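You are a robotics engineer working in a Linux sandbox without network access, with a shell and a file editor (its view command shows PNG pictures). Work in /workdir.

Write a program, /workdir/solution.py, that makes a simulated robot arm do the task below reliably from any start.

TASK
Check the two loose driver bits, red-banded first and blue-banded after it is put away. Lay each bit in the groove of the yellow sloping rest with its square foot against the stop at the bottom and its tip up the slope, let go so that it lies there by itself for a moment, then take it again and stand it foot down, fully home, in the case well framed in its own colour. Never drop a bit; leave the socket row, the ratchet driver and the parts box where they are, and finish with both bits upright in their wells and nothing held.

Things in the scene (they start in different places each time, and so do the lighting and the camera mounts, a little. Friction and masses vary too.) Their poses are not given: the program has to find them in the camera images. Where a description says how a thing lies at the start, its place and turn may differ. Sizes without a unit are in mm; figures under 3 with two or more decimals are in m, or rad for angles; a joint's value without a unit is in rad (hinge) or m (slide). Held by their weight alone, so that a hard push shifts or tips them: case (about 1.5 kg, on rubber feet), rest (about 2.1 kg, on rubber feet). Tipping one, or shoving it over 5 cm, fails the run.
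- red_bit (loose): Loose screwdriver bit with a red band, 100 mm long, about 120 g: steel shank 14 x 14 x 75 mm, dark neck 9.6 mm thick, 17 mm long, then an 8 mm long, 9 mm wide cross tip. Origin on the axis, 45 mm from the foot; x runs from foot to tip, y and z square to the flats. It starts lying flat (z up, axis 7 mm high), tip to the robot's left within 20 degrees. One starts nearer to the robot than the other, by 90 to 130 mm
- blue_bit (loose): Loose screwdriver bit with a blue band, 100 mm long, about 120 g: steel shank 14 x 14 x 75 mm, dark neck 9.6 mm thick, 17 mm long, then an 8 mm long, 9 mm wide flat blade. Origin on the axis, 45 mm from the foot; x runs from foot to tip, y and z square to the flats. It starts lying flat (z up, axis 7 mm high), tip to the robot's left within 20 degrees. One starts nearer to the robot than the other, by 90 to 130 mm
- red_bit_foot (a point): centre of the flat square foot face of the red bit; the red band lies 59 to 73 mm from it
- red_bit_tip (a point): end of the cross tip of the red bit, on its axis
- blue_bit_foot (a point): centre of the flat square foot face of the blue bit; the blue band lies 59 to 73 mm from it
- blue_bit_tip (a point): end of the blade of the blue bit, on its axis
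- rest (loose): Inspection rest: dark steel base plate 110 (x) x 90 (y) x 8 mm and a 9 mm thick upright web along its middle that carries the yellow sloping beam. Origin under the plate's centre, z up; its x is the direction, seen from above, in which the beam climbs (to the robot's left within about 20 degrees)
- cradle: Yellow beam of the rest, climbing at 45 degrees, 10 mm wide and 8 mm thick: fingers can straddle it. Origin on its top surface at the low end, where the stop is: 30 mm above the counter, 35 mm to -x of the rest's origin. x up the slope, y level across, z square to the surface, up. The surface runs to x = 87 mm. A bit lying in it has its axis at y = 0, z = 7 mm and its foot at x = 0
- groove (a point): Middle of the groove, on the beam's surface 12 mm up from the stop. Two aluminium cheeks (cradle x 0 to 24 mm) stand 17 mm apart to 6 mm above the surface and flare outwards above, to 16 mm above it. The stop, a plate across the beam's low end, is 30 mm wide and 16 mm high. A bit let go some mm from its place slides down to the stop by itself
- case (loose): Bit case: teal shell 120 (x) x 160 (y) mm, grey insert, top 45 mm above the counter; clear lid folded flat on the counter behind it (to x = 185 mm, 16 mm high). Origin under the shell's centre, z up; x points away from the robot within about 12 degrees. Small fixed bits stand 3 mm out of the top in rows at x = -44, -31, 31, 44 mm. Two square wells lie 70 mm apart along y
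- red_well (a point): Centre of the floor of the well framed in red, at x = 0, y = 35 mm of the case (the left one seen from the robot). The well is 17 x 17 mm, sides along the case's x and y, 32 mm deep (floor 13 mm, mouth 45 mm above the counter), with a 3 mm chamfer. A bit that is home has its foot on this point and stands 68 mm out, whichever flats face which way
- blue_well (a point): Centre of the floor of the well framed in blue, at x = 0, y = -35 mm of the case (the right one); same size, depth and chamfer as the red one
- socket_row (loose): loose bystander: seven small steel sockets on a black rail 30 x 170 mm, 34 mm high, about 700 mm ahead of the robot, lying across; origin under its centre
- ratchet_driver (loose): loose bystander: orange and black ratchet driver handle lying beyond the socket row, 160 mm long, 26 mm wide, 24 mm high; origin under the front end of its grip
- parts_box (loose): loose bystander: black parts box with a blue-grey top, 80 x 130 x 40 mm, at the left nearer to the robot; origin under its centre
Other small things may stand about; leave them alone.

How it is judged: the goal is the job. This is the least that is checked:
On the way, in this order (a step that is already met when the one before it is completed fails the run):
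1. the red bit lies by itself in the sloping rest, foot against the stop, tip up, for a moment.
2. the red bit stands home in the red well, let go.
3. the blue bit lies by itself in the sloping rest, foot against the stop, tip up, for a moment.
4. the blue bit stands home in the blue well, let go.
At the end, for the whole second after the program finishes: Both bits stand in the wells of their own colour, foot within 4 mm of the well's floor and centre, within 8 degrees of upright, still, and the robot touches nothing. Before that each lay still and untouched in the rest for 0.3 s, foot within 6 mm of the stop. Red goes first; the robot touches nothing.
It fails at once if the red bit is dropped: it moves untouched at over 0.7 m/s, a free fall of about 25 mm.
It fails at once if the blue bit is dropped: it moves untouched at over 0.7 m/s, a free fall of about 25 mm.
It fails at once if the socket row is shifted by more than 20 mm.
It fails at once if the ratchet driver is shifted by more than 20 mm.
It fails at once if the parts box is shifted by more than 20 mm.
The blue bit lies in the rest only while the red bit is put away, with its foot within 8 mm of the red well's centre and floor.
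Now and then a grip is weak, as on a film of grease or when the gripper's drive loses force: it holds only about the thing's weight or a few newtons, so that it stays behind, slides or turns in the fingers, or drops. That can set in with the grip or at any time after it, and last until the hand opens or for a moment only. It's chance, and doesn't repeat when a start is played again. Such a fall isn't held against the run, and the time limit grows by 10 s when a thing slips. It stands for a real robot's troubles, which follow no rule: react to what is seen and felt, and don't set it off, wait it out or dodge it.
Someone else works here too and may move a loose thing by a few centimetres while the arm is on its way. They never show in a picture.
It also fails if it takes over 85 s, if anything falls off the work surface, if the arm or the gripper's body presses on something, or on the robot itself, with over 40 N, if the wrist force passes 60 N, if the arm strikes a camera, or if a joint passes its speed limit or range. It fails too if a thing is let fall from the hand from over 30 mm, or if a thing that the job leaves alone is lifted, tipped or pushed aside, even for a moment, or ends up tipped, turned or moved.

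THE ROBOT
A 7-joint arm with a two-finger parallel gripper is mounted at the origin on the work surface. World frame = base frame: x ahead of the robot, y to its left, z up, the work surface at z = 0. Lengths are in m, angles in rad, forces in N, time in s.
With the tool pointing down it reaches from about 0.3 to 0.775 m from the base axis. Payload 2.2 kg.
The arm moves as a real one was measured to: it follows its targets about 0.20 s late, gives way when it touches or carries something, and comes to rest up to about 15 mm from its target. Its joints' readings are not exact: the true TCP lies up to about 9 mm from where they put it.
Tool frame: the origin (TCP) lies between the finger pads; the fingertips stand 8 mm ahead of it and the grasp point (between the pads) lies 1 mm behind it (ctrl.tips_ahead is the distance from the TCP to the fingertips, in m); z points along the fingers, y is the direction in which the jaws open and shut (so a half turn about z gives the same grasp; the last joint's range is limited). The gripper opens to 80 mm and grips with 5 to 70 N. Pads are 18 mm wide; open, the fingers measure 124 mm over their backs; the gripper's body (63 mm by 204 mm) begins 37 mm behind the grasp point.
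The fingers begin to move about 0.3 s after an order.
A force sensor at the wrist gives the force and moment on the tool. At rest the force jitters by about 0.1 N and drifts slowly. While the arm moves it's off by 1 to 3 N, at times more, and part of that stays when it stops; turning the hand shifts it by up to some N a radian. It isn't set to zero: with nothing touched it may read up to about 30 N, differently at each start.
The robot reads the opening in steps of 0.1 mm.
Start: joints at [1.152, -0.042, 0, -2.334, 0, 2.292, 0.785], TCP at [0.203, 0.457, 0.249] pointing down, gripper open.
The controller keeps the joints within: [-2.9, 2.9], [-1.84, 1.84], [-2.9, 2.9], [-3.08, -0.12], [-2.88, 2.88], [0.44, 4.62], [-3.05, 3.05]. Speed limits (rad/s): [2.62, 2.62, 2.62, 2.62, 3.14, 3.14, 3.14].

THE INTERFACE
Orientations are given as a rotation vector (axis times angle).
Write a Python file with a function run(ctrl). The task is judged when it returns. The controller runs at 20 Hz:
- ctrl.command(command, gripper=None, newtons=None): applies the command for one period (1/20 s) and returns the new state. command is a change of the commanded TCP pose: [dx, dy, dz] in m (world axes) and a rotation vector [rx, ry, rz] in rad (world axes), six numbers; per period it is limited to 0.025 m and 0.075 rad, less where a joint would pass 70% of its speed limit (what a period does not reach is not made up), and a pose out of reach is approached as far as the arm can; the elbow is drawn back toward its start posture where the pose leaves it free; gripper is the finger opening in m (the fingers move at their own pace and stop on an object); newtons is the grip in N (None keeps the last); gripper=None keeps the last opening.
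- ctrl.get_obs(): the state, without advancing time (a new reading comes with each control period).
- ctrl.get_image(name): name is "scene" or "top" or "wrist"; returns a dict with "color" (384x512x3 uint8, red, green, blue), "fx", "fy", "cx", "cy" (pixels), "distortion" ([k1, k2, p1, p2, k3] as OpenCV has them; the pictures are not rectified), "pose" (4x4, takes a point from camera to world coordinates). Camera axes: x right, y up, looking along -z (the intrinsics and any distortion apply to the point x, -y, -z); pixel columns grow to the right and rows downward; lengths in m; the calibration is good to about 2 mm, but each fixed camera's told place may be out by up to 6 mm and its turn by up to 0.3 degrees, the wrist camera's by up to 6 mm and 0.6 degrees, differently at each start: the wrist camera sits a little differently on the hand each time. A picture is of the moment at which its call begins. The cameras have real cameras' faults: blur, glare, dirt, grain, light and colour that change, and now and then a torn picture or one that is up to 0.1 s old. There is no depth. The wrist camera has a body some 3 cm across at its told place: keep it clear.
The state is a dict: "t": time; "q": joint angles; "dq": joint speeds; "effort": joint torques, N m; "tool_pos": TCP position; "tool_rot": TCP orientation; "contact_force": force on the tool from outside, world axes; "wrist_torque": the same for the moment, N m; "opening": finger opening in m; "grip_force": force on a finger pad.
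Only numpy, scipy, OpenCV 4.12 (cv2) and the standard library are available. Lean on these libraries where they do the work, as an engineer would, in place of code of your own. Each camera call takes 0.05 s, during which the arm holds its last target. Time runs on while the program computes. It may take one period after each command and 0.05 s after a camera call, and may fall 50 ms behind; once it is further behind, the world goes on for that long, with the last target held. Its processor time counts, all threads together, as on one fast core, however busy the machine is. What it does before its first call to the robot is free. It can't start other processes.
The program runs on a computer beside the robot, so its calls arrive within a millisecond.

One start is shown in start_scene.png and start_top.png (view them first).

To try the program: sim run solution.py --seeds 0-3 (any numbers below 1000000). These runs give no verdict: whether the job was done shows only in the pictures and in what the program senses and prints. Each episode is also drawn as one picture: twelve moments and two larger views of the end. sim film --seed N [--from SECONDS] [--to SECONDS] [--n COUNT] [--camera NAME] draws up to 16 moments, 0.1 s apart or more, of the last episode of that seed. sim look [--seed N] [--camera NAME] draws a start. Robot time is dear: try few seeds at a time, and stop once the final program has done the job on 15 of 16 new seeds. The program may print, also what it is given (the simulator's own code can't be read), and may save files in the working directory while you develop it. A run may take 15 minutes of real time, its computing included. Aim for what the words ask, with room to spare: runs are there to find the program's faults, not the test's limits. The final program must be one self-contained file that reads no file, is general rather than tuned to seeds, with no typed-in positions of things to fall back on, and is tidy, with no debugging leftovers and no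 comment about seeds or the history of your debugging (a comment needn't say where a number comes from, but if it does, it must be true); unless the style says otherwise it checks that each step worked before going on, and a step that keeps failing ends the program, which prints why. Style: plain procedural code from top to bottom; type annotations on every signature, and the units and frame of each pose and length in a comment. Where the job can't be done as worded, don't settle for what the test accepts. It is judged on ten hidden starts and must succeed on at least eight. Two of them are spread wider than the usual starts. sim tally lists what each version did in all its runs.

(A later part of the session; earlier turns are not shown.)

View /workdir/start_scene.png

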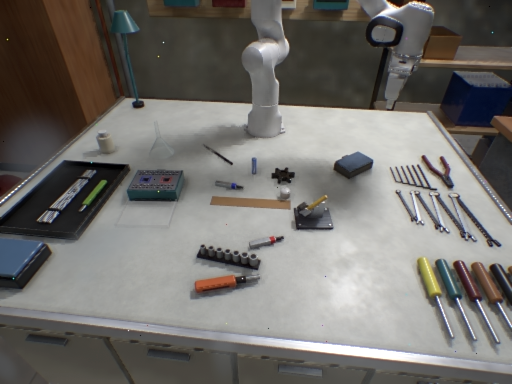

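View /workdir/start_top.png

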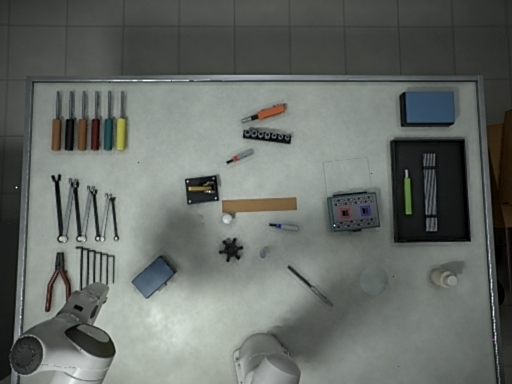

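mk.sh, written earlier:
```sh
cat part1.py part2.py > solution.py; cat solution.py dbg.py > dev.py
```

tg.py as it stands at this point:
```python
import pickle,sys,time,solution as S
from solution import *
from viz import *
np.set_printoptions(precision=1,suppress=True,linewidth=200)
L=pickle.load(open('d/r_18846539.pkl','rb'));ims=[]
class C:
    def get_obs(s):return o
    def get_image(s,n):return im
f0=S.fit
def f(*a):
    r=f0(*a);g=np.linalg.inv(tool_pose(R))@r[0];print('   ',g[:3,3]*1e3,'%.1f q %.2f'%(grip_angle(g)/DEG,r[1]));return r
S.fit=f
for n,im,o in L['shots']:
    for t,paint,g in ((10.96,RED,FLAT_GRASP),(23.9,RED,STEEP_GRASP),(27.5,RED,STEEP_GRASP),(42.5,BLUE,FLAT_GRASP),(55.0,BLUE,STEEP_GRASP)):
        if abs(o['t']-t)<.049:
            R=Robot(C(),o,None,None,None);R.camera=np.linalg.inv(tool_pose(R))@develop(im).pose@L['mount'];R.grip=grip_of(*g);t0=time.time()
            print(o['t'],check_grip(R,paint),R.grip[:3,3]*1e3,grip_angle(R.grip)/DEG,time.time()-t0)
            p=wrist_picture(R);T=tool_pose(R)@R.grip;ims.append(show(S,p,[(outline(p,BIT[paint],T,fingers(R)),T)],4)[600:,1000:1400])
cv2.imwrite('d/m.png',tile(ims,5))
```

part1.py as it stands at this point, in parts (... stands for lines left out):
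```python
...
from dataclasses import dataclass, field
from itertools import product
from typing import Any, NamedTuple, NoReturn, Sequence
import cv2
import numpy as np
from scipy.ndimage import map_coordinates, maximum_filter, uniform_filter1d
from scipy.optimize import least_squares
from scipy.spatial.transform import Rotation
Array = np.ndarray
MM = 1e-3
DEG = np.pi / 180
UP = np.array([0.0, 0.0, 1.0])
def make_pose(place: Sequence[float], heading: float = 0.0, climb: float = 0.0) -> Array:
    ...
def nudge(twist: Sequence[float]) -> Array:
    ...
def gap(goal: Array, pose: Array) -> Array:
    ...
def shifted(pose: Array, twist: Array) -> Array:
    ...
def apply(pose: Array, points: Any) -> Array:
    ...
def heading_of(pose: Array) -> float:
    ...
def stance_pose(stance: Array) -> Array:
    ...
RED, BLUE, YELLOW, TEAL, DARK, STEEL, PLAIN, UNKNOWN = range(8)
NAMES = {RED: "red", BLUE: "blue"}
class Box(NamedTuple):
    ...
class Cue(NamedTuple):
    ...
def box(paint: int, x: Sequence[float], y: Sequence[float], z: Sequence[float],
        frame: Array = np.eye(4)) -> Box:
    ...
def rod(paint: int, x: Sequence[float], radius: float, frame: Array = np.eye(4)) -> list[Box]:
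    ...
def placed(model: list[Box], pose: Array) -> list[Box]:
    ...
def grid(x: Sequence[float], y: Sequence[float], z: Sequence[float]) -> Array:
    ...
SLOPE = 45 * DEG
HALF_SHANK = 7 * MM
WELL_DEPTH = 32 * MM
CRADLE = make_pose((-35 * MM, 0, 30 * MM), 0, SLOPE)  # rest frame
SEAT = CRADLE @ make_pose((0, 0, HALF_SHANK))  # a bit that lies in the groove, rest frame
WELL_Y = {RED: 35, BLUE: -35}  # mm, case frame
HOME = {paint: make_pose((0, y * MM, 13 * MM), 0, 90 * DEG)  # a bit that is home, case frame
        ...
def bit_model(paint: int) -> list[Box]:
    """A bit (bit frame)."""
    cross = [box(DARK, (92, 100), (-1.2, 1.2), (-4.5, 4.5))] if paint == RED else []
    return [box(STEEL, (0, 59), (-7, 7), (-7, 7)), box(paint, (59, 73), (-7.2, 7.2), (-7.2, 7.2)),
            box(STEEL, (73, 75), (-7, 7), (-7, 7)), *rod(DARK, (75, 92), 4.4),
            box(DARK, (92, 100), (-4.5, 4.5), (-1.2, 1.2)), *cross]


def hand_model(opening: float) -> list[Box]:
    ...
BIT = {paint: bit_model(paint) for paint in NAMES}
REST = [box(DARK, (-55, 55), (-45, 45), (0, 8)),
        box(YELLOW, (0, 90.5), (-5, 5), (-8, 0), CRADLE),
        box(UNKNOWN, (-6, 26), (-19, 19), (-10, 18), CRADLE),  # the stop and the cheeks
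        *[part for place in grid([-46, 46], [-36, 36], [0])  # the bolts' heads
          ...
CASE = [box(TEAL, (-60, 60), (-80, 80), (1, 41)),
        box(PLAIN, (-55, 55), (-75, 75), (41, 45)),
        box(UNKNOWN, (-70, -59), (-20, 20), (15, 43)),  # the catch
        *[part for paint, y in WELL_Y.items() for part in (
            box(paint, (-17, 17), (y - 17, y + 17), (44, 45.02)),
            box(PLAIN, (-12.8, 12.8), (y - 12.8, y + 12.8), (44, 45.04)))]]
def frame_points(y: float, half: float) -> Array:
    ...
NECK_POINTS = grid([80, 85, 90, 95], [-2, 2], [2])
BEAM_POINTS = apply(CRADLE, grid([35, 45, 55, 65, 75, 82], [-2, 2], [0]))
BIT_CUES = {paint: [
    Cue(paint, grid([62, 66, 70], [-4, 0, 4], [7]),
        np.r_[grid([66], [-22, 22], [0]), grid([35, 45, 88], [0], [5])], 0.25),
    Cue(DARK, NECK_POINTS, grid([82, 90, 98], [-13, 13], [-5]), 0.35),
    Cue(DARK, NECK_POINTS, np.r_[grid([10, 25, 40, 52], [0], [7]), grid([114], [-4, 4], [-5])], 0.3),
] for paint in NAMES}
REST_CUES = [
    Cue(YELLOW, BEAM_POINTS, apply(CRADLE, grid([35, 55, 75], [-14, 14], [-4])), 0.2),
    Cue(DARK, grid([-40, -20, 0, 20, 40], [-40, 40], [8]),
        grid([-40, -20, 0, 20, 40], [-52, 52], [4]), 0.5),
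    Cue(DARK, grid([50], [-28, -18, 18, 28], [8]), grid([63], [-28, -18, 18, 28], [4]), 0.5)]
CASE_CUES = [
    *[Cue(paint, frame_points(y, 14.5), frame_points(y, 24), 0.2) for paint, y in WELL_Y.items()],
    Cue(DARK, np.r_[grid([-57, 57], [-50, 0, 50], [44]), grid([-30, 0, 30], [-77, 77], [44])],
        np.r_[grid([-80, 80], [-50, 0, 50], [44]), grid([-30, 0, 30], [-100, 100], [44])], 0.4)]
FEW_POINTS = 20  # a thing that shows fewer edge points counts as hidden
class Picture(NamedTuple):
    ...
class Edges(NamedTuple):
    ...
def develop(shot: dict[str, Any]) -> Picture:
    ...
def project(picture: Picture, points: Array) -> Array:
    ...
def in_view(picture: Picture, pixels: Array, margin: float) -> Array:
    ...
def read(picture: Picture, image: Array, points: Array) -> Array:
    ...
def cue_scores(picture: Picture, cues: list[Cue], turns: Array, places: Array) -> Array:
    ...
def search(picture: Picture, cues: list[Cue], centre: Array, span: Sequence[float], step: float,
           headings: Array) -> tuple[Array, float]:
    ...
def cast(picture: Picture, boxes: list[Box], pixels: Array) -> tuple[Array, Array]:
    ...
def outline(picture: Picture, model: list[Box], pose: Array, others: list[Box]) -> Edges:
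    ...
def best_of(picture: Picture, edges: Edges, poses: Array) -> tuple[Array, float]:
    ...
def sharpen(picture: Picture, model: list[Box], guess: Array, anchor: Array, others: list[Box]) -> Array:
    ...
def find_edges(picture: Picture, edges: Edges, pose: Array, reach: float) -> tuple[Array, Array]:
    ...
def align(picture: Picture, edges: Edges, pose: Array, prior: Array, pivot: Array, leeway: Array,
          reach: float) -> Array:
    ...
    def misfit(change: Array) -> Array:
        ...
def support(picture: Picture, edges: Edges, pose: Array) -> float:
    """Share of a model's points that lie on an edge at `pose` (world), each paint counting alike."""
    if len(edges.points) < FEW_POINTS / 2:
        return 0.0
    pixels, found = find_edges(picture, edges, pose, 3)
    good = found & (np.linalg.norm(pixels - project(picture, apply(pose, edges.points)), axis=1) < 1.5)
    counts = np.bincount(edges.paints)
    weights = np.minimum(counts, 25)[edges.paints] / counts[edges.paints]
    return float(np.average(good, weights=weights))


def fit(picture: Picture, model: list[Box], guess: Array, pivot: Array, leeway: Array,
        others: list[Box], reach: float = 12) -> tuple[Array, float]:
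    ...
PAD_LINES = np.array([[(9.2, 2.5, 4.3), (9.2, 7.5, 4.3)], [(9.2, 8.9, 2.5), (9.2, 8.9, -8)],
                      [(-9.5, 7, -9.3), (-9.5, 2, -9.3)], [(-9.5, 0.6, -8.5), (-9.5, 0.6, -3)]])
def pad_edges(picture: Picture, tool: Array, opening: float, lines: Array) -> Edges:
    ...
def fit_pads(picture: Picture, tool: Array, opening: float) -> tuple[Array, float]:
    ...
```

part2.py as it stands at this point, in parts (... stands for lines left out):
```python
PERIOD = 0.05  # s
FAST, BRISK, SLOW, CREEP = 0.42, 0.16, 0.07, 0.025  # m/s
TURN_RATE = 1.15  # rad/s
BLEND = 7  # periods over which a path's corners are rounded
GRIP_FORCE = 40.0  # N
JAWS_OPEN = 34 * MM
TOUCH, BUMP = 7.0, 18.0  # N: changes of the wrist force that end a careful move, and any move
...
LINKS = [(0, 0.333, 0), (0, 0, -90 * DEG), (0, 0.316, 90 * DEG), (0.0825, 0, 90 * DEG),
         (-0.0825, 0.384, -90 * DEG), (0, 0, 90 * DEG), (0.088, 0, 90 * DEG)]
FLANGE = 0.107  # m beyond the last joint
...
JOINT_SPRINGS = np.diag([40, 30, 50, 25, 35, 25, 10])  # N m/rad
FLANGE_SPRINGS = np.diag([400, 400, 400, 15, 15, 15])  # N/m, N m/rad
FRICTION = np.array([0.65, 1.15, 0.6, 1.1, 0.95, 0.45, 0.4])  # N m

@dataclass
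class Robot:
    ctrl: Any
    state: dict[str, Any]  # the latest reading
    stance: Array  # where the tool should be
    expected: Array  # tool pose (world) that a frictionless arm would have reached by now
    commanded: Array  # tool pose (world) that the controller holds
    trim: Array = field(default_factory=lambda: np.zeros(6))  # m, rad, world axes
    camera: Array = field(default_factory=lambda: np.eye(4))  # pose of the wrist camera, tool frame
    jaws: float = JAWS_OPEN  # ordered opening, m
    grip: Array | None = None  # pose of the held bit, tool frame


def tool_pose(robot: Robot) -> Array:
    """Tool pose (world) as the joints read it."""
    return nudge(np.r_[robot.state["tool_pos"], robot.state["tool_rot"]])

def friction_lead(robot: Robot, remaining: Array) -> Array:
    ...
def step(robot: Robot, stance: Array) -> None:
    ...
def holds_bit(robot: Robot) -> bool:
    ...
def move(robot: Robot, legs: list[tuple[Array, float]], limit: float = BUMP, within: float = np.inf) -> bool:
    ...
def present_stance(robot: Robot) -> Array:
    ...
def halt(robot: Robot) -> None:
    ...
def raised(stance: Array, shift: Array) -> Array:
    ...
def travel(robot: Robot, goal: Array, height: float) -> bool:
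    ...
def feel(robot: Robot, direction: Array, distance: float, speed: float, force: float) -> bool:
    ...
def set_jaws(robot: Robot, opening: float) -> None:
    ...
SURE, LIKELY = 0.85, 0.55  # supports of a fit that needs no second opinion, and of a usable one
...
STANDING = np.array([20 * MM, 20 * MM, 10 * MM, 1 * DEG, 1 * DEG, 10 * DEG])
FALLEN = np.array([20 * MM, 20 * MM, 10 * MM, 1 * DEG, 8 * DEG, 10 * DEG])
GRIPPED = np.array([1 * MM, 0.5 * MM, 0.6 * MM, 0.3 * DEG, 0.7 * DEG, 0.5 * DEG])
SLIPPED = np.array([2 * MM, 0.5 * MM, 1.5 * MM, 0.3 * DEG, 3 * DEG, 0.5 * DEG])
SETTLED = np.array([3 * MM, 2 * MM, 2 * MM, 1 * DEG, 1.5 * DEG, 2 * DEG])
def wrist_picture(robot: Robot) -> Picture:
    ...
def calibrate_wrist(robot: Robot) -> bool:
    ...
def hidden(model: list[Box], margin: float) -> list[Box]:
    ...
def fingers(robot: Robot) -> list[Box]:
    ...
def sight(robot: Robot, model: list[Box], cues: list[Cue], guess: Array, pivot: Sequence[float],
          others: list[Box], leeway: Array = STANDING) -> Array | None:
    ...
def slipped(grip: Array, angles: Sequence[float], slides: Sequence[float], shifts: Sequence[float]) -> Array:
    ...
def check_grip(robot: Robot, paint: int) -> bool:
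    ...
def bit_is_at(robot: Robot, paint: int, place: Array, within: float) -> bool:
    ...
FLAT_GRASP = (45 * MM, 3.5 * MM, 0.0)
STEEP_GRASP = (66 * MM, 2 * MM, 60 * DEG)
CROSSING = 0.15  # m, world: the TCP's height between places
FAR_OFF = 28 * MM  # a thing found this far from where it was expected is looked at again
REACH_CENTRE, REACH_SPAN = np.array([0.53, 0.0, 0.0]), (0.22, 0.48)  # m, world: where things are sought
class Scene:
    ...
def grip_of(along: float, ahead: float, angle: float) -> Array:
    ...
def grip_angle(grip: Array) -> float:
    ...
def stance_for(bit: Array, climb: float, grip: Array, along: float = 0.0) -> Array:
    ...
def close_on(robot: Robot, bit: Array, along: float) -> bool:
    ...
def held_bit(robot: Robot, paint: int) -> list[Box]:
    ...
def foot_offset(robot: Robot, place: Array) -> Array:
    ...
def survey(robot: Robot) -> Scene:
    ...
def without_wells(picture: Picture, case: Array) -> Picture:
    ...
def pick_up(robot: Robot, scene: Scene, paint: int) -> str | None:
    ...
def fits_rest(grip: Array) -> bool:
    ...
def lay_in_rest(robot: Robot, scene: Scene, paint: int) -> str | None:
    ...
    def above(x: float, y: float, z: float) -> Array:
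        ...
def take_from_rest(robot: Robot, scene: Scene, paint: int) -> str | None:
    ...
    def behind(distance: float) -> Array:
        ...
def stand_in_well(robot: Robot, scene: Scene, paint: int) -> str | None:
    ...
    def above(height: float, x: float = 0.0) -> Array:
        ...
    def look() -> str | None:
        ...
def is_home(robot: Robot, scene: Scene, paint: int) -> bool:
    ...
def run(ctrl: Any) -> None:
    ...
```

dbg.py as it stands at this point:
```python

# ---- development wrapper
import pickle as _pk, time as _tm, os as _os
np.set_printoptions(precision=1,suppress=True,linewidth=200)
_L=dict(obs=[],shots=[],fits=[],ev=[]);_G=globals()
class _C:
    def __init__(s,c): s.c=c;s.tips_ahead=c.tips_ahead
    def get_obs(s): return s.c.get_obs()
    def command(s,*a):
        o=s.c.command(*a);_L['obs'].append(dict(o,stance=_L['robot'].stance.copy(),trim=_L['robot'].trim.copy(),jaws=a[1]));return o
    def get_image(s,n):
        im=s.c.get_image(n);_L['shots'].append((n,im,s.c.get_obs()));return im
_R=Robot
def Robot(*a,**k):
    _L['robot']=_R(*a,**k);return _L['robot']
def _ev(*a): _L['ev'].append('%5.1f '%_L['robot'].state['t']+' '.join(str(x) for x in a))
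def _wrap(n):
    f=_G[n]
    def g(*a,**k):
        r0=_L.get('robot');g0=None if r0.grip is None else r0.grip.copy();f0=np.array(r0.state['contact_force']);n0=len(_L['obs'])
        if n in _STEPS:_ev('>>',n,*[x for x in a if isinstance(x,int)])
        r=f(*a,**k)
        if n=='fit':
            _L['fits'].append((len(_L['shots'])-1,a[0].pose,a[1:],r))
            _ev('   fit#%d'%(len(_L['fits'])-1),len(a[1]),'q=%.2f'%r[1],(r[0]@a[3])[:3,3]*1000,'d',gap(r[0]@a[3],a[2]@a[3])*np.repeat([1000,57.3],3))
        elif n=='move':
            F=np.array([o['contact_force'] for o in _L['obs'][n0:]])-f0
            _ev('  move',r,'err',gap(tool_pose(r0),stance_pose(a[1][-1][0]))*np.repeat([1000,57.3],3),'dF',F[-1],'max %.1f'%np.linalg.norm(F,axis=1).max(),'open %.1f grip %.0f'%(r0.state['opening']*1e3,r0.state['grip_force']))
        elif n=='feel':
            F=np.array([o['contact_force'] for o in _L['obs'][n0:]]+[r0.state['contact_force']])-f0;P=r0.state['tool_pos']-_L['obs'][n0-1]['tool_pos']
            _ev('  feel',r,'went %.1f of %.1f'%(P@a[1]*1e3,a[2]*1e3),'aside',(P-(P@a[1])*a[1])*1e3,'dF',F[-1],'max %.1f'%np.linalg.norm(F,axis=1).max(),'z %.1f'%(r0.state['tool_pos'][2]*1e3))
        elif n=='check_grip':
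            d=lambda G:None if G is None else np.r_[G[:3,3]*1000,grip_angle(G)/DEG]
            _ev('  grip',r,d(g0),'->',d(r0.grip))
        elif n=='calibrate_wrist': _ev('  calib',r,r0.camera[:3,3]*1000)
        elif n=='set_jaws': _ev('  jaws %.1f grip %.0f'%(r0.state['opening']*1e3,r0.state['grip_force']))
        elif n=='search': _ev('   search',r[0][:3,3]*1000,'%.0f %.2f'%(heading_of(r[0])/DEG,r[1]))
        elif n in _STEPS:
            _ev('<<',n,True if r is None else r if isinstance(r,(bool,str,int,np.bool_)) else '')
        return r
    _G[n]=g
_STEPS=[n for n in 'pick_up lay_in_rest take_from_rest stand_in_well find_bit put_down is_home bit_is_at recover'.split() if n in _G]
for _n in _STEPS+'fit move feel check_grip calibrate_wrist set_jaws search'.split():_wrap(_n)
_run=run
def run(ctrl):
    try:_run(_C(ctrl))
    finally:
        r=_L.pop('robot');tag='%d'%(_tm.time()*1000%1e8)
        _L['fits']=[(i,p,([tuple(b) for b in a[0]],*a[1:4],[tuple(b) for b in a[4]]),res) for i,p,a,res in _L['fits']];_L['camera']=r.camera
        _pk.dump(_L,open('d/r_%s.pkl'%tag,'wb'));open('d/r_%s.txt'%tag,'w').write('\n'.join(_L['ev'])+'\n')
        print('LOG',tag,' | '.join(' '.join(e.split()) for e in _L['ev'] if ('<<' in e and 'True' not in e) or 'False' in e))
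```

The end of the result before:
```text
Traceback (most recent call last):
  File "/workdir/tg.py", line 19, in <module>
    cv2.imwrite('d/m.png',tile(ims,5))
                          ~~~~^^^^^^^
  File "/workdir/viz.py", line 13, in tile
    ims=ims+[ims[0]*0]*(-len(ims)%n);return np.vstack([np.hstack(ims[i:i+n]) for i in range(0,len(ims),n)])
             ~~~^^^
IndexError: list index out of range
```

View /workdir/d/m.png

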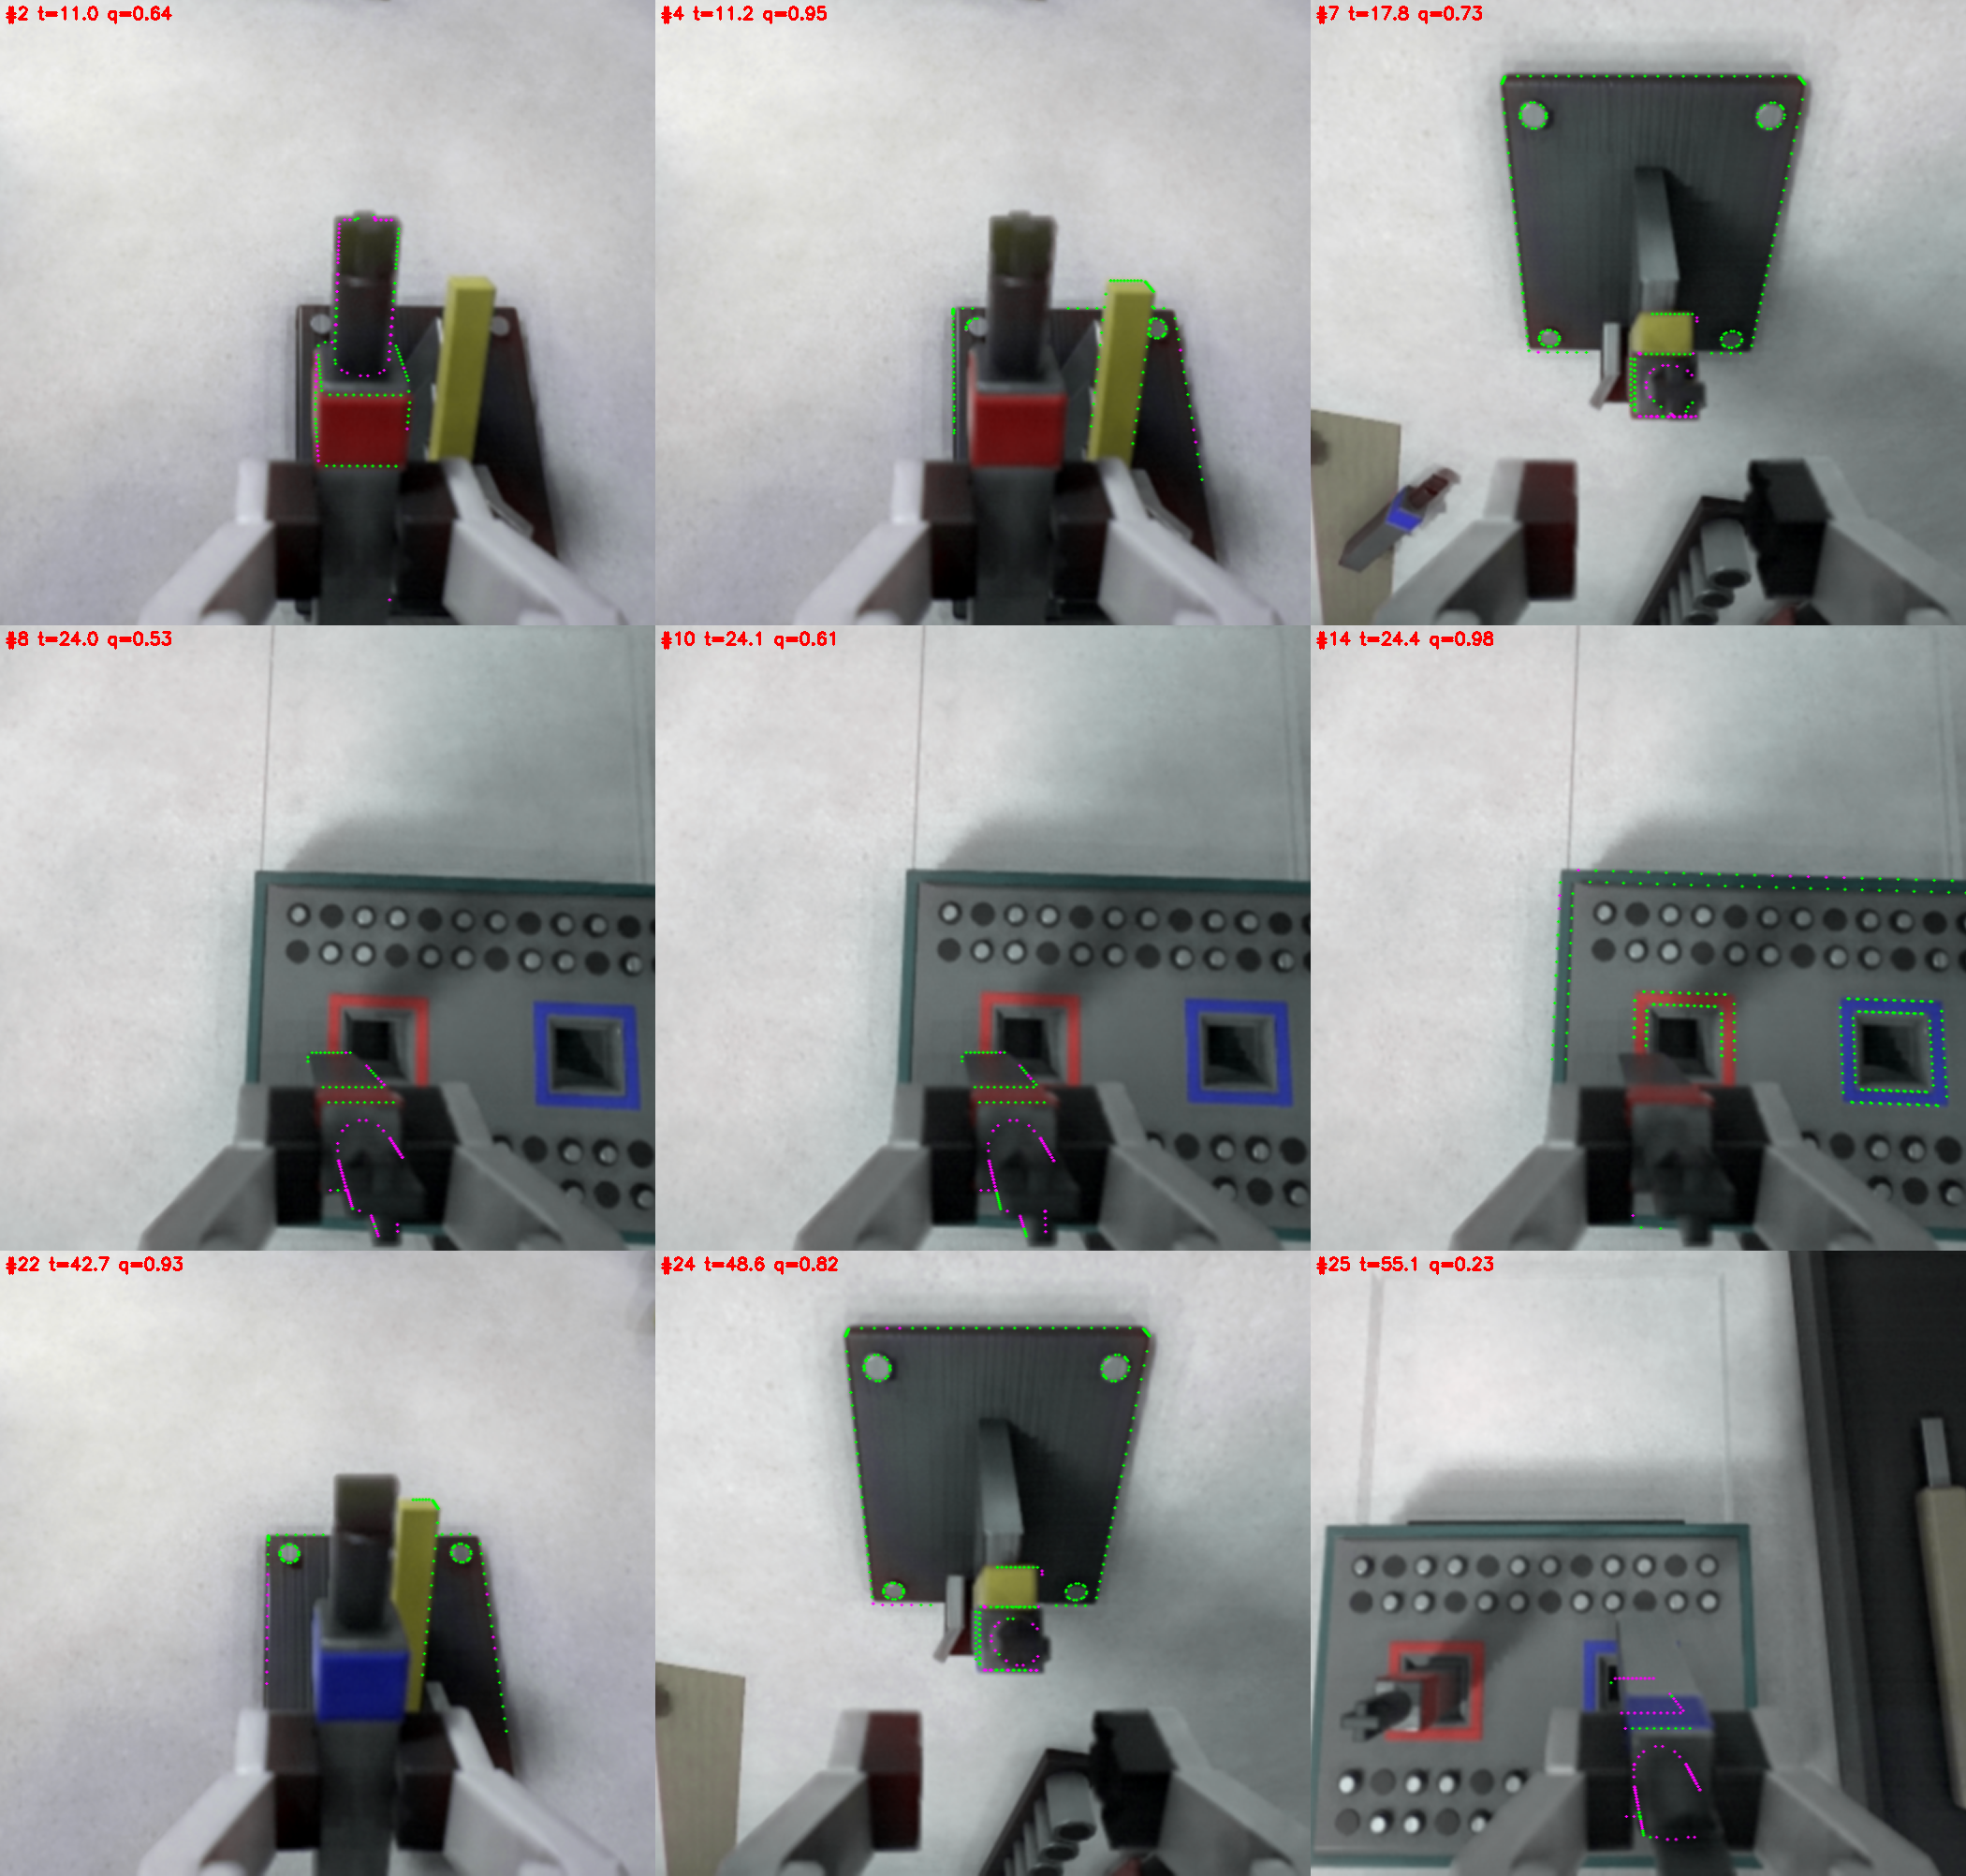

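```bash
cd /workdir; python3 - <<'E'
s=open('tg.py').read()
s=s.replace('''for n,im,o in L['shots']:
    for t,paint,g in ((10.96,RED,FLAT_GRASP),(23.9,RED,STEEP_GRASP),(27.5,RED,STEEP_GRASP),(42.5,BLUE,FLAT_GRASP),(55.0,BLUE,STEEP_GRASP)):
        if abs(o['t']-t)<.049:''','''I=lambda k:L['fits'][k][0]
if 1:
    for i,paint,g in ((I(2),RED,FLAT_GRASP),(I(8),RED,STEEP_GRASP),(I(15)+1,RED,STEEP_GRASP),(I(20),BLUE,FLAT_GRASP),(I(25),BLUE,STEEP_GRASP)):
        n,im,o=L['shots'][i]
        if 1:''')
open('tg.py','w').write(s)
E
OMP_NUM_THREADS=1 python3 tg.py
```

View /workdir/d/m.png

```text
    [-44.8   0.4   3.5] 0.0 q 0.57
    [-42.7   0.2   3.6] 2.3 q 0.61
    [-44.8   0.4   3.5] 0.0 q 0.57
    [-42.7   0.2   3.5] 2.2 q 0.62
    [-42.6   0.3   4.7] 3.1 q 0.63
    [-43.4   0.1   1.8] 0.2 q 0.67
    [-46.6  -0.1 -22.1] -33.2 q 0.62
11.0333 True [-43.4   0.1   1.8] 0.19016171168763493 1.0416865348815918
    [-32.9   0.1  59.3] 60.0 q 0.81
    [-32.8   0.1  59.1] 59.9 q 0.81
23.9833 True [-32.9   0.1  59.3] 59.9601128656994 0.1295154094696045
    [-33.1   0.2  58.9] 60.0 q 0.81
    [-30.3  -0.1  59.5] 62.1 q 0.83
27.5583 True [-33.1   0.2  58.9] 59.98472032660309 0.10822796821594238
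    [-45.4   0.    3.8] 0.5 q 0.72
    [-43.2   0.2   5.6] 3.9 q 0.74
42.5667 True [-45.4   0.    3.8] 0.5300340169210309 0.2087266445159912
    [-33.3  -0.   58.4] 60.1 q 0.29
    [-39.9   0.   57.1] 55.7 q 0.50
    [-33.3  -0.   58.4] 60.1 q 0.29
    [-31.1   0.   46.2] 55.1 q 0.33
    [-14.5   0.4  65. ] 75.2 q 0.62
    [-54.7  -0.  -16.8] -16.6 q 0.28
    [-15.    0.3  64.7] 74.7 q 0.55
55.0833 True [-14.5   0.4  65. ] 75.23591838576334 0.8498578071594238
```

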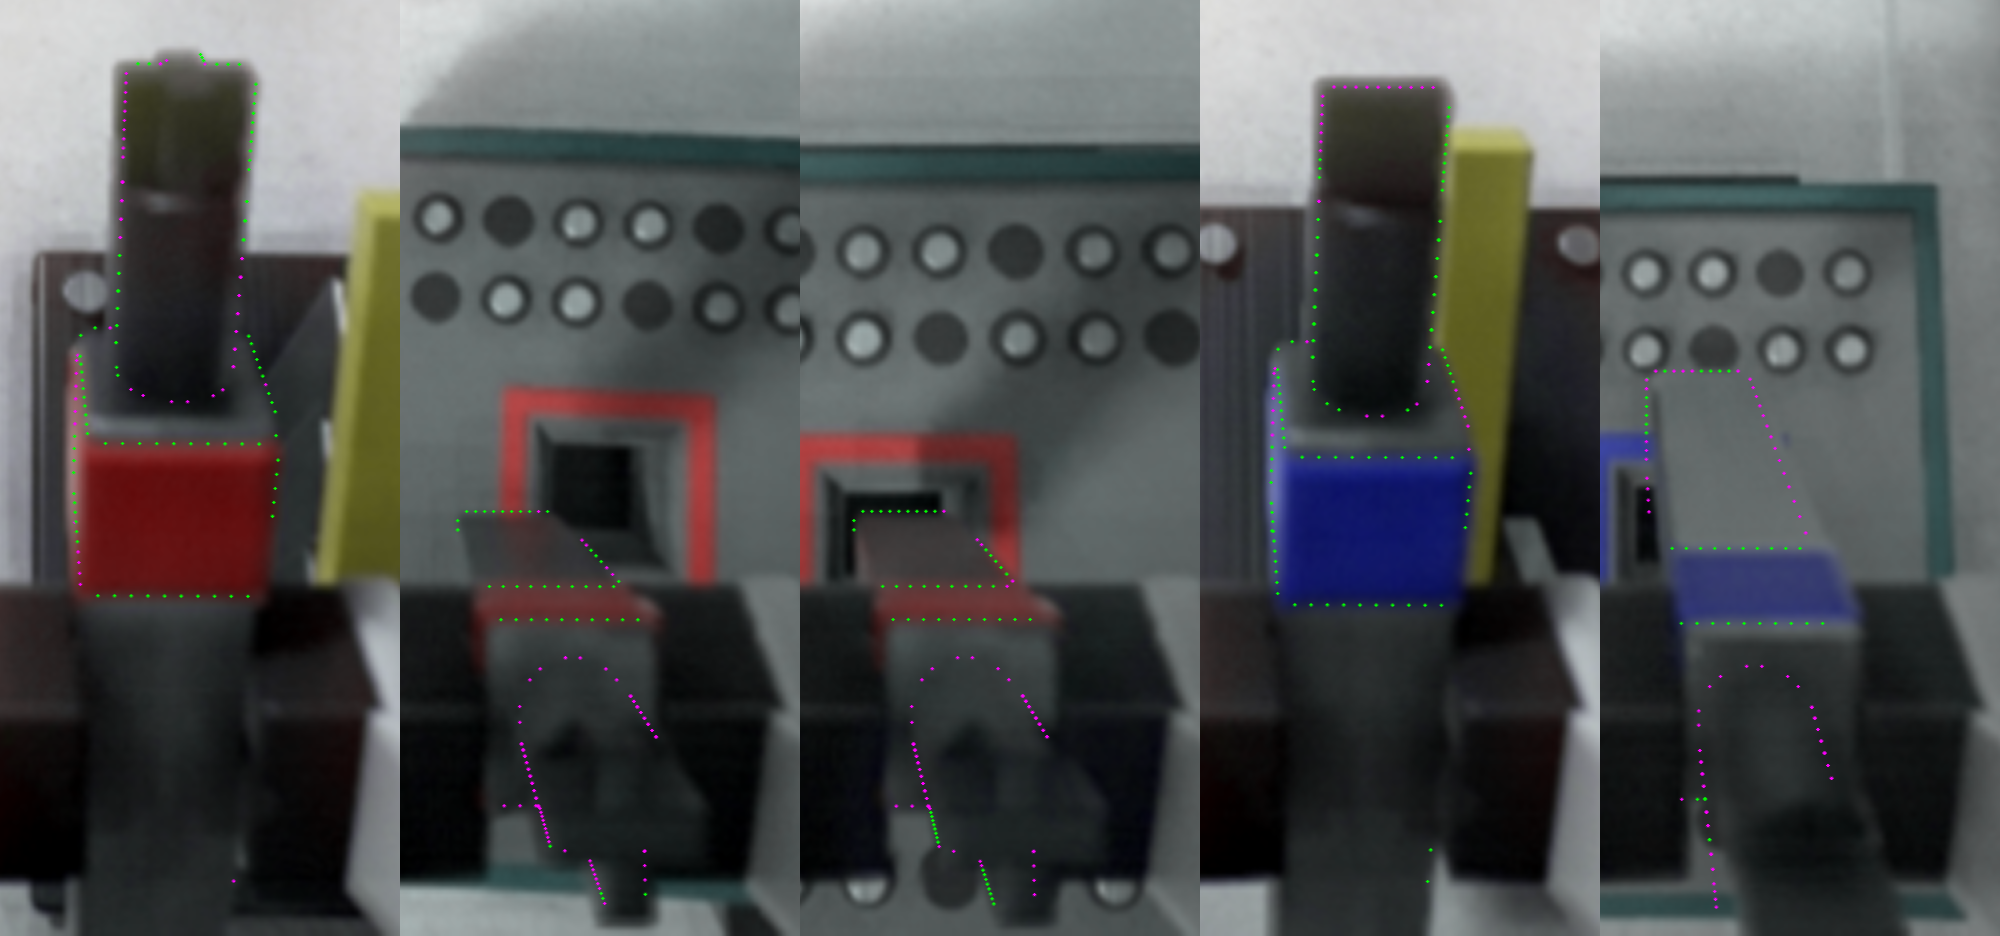

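```bash
cd /workdir; python3 - <<'E'
s=open('part1.py').read()
s=s.replace('''box(DARK, (92, 100), (-1.2, 1.2), (-4.5, 4.5))]''','''box(DARK, (92, 100), (-1.2, 1.2), (-4.6, 4.6))]''')
s=s.replace('''            box(STEEL, (73, 75), (-7, 7), (-7, 7)), *rod(DARK, (75, 92), 4.4),
            box(DARK, (92, 100), (-4.5, 4.5), (-1.2, 1.2)), *cross]''','''            box(STEEL, (73, 75), (-7, 7), (-7, 7)),
            box(UNKNOWN, (75, 75.1), (-6.2, 6.2), (-6.2, 6.2)),  # the shoulder mirrors the neck
            *rod(DARK, (75, 92), 4.5), box(DARK, (92, 100), (-4.6, 4.6), (-1.2, 1.2)), *cross]''')
s=s.replace('''    pixels, found = find_edges(picture, edges, pose, 3)
    good = found & (np.linalg.norm(pixels - project(picture, apply(pose, edges.points)), axis=1) < 1.5)
''','''    points = apply(pose, edges.points)
    pixels, found = find_edges(picture, edges, pose, 3)
    slack = np.maximum(1.5, 0.6 * MM * picture.matrix[0, 0] / np.linalg.norm(points - picture.pose[:3, 3], axis=1))
    good = found & (np.linalg.norm(pixels - project(picture, points), axis=1) < slack)
''')
open('part1.py','w').write(s)
s=open('part2.py').read()
s=s[:s.index("def run(")]+'''# ---------------------------------------------------------------- when a step fails

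def put_down(robot: Robot, scene: Scene, paint: int) -> None:
    """Lay the held bit back where it was taken from, as level as the hand allows."""
    angle = grip_angle(robot.grip)
    climb = angle + np.clip(-angle, -35 * DEG, 35 * DEG)
    travel(robot, raised(stance_for(scene.bits[paint], climb, robot.grip), 25 * MM * UP), CROSSING)
    feel(robot, -UP, 35 * MM, 1.3 * CREEP, 4.0)


def lies_in_rest(robot: Robot, scene: Scene, paint: int) -> bool:
    """Look from above whether the bit lies in the groove."""
    view = stance_for(scene.rest @ SEAT, SLOPE, grip_of(45 * MM, 0, 20 * DEG))
    move(robot, [(raised(view, 60 * MM * UP), BRISK)])
    rest = sight(robot, REST + placed(hidden(BIT[paint], 1 * MM), SEAT), REST_CUES, scene.rest, (0, 0, 60 * MM), [])
    if rest is not None:
        scene.rest = rest
    return bit_is_at(robot, paint, scene.rest @ SEAT, 5 * MM)


def find_fallen(picture: Picture, scene: Scene, paint: int, centre: Array,
                span: Sequence[float]) -> list[tuple[Array, float]]:
    """The likeliest poses (world) and their scores of a bit that lies on the counter, within
    `span` (m in x and y) of `centre` (m, world), or on the case."""
    picture = without_wells(picture, scene.case)
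    headings = np.arange(0, 360, 10) * DEG
    low = search(picture, BIT_CUES[paint], np.r_[centre[:2], HALF_SHANK], span, 3 * MM, headings)
    high = search(picture, BIT_CUES[paint], apply(scene.case, (0, 0, 54 * MM)), (0.02, 0.04), 3 * MM, headings)
    on_case = [np.all(abs(apply(np.linalg.inv(scene.case) @ pose, (45 * MM, 0, 0))[:2]) < (60 * MM, 80 * MM))
               for pose, _ in (low, high)]
    return [low] * (not on_case[0]) + [high] * bool(on_case[1])


def find_bit(robot: Robot, scene: Scene, paint: int, park: Array) -> bool:
    """Find a lost bit, from high above where it was lost or else with the fixed cameras, for
    which the arm goes to the stance `park`."""
    scene.fallen = True
    centre = robot.state["tool_pos"] * min(1, 0.65 / np.linalg.norm(robot.state["tool_pos"][:2]))
    move(robot, [(raised(robot.stance, 35 * MM * UP), BRISK), (np.r_[centre[:2], 0.29, robot.stance[3], 12 * DEG], FAST)])
    for _ in range(2):
        picture = wrist_picture(robot)
        for found, _ in find_fallen(picture, scene, paint, centre, (0.22, 0.22)):
            start = sharpen(picture, BIT[paint], found, BIT_CUES[paint][0].high.mean(axis=0), fingers(robot))
            pose, quality = fit(picture, BIT[paint], start, make_pose((45 * MM, 0, 0)), FALLEN, fingers(robot), 5)
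            if quality > (SURE + LIKELY) / 2:
                scene.bits[paint] = make_pose(pose[:3, 3], heading_of(pose))
                return True
    travel(robot, park, park[2])
    options = [option for camera in ("top", "scene") for option in
               find_fallen(develop(robot.ctrl.get_image(camera)), scene, paint, REACH_CENTRE, REACH_SPAN)]
    if options:
        scene.bits[paint] = max(options, key=lambda option: option[1])[0]
    return bool(options)


# ---------------------------------------------------------------- the job

STEPS = (pick_up, lay_in_rest, take_from_rest, stand_in_well)
PICK, LAY, TAKE, STAND, DONE = range(5)
TRIES = 4  # failures of one step after which the program ends


def recover(robot: Robot, scene: Scene, paint: int, failed: int, park: Array) -> int | None:
    """Get from a failed step to where some step can begin, and return that step; None if the
    bit is lost for good. `park` is a stance that leaves the fixed cameras a clear view."""
    if robot.grip is not None and holds_bit(robot):
        if failed == STAND or (failed == LAY and fits_rest(robot.grip)):
            return failed
        put_down(robot, scene, paint)
    set_jaws(robot, JAWS_OPEN)
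    move(robot, [(raised(robot.stance, max(0, 0.13 - robot.stance[2]) * UP), BRISK)])
    to_rest, to_case = (np.linalg.norm(robot.state["tool_pos"][:2] - pose[:2, 3]) for pose in (scene.rest, scene.case))
    if failed != PICK and to_rest < 0.13 and lies_in_rest(robot, scene, paint):
        return TAKE
    if failed == STAND and to_case < 0.07 and is_home(robot, scene, paint):
        return DONE
    return PICK if find_bit(robot, scene, paint, park) else None


def put_away(robot: Robot, scene: Scene, paint: int, park: Array) -> bool:
    """Check one bit and stand it in its well; says why if that cannot be done."""
    scene.fallen = False
    stage, failures = PICK, [0] * len(STEPS)
    while stage != DONE:
        trouble = STEPS[stage](robot, scene, paint)
        if trouble is None:
            stage += 1
            continue
        print(f"{NAMES[paint]} bit: {trouble}")
        failures[stage] += 1
        if failures[stage] == TRIES:
            print(f"Giving up: the same step has failed {TRIES} times.")
            return False
        stage = recover(robot, scene, paint, stage, park)
        if stage is None:
            print("Giving up: the bit is nowhere to be seen.")
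            return False
    return True


def run(ctrl: Any) -> None:
    """Do the job, red bit first."""
    state = ctrl.get_obs()
    tool = nudge(np.r_[state["tool_pos"], state["tool_rot"]])
    park = np.r_[tool[:3, 3], np.arctan2(tool[1, 0], tool[0, 0]), 0]
    robot = Robot(ctrl, state, park, tool, tool, jaws=state["opening"])
    # If something dark lies behind the fingers, a turn of the hand gives them another background.
    for turn in (0, 30, 60, 90):
        if turn:
            move(robot, [(park + (0, 0, 0, turn * DEG, 0), FAST)])
        if calibrate_wrist(robot):
            break
    else:
        print("Giving up: the wrist camera does not see the fingers clearly.")
        return
    robot.jaws = JAWS_OPEN
    scene = survey(robot)
    for paint in (RED, BLUE):
        if not put_away(robot, scene, paint, park):
            return
    print("Both bits have been checked and stand in their wells.")
'''
s=s.replace("    jaws: float = JAWS_OPEN  # ordered opening, m\n","").replace("    commanded: Array  # tool pose (world) that the controller holds\n","    commanded: Array  # tool pose (world) that the controller holds\n    jaws: float  # ordered opening, m\n")
s=s.replace("tool, tool, jaws=state","tool, tool, state")
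open('part2.py','w').write(s)
s=open('dbg.py').read()
s=s.replace("is_home bit_is_at recover","is_home bit_is_at recover lies_in_rest").replace("_run=run","STEPS=(pick_up, lay_in_rest, take_from_rest, stand_in_well)\n_run=run")
s=s.replace("print('LOG',tag,","print('LOG',tag,'cam',r.camera[:3,3]*1000,'mingrip',min([o['grip_force'] for o in _L['obs'][1:] if .008<o['opening']<.0142 and o['jaws']==0]+[99]),")
open('dbg.py','w').write(s)
E
sed -i 's/, NoReturn//' part1.py; sh mk.sh; sim run dev.py --seeds 2-5
```

```text
seed 2: ran (56.6 s, 2.55 s of it while the program computed)
  peaks (forces smoothed over 0.04 s; joint_speed as a share of its limit): {'wrist_N': 10.13, 'joint_speed': 0.73}; upsets: ['red_bit was moved 19 mm at 1.8 s']
  printed:
    Both bits have been checked and stand in their wells.
    LOG 19331790 cam [ 85.  -16.8 -85.1] mingrip 39.88429972300082 
seed 3: ran (53.28 s, 2.98 s of it while the program computed)
  peaks (forces smoothed over 0.04 s; joint_speed as a share of its limit): {'wrist_N': 9.09, 'joint_speed': 0.69}; upsets: ['red_bit was moved 25 mm at 1.2 s']
  printed:
    Both bits have been checked and stand in their wells.
    LOG 19331939 cam [ 79.6 -16.7 -82.4] mingrip 39.82177376747131 
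seed 4: ran (67.38 s, 2.92 s of it while the program computed)
  peaks (forces smoothed over 0.04 s; joint_speed as a share of its limit): {'wrist_N': 10.29, 'joint_speed': 0.68}
  printed:
    red bit: the bit did not come to lie on the beam
    blue bit: the bit did not come to lie on the beam
    blue bit: the bit did not get over its well
    Both bits have been checked and stand in their wells.
    LOG 19365393 cam [ 79.7 -16.3 -89.3] mingrip 39.610522985458374 10.2 << lay_in_rest the bit did not come to lie on the beam | 10.2 << recover 1 | 40.3 << lay_in_rest the bit did not come to lie on the beam | 40.3 << recover 1 | 57.8 move False err [ 1.8 -1.9 -17.5 0.2 0.4 0. ] dF [ 0.9 0.3 -7.1] max 9.4 open 13.8 grip 40 | 57.8 << stand_in_well the bit did not get over its well | 57.8 << recover 3
seed 5: ran (57.16 s, 2.56 s of it while the program computed)
  peaks (forces smoothed over 0.04 s; joint_speed as a share of its limit): {'wrist_N': 11.95, 'joint_speed': 0.7}
  printed:
    Both bits have been checked and stand in their wells.
    LOG 19341541 cam [ 76.8 -17.5 -88. ] mingrip 39.80703413486481 
seed 2 drawn, picture: /workdir/pics/film_13_2.png
seed 3 drawn, picture: /workdir/pics/film_13_3.png
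seed 4 drawn, picture: /workdir/pics/film_13_4.png
seed 5 drawn, picture: /workdir/pics/film_13_5.png
4 run
```

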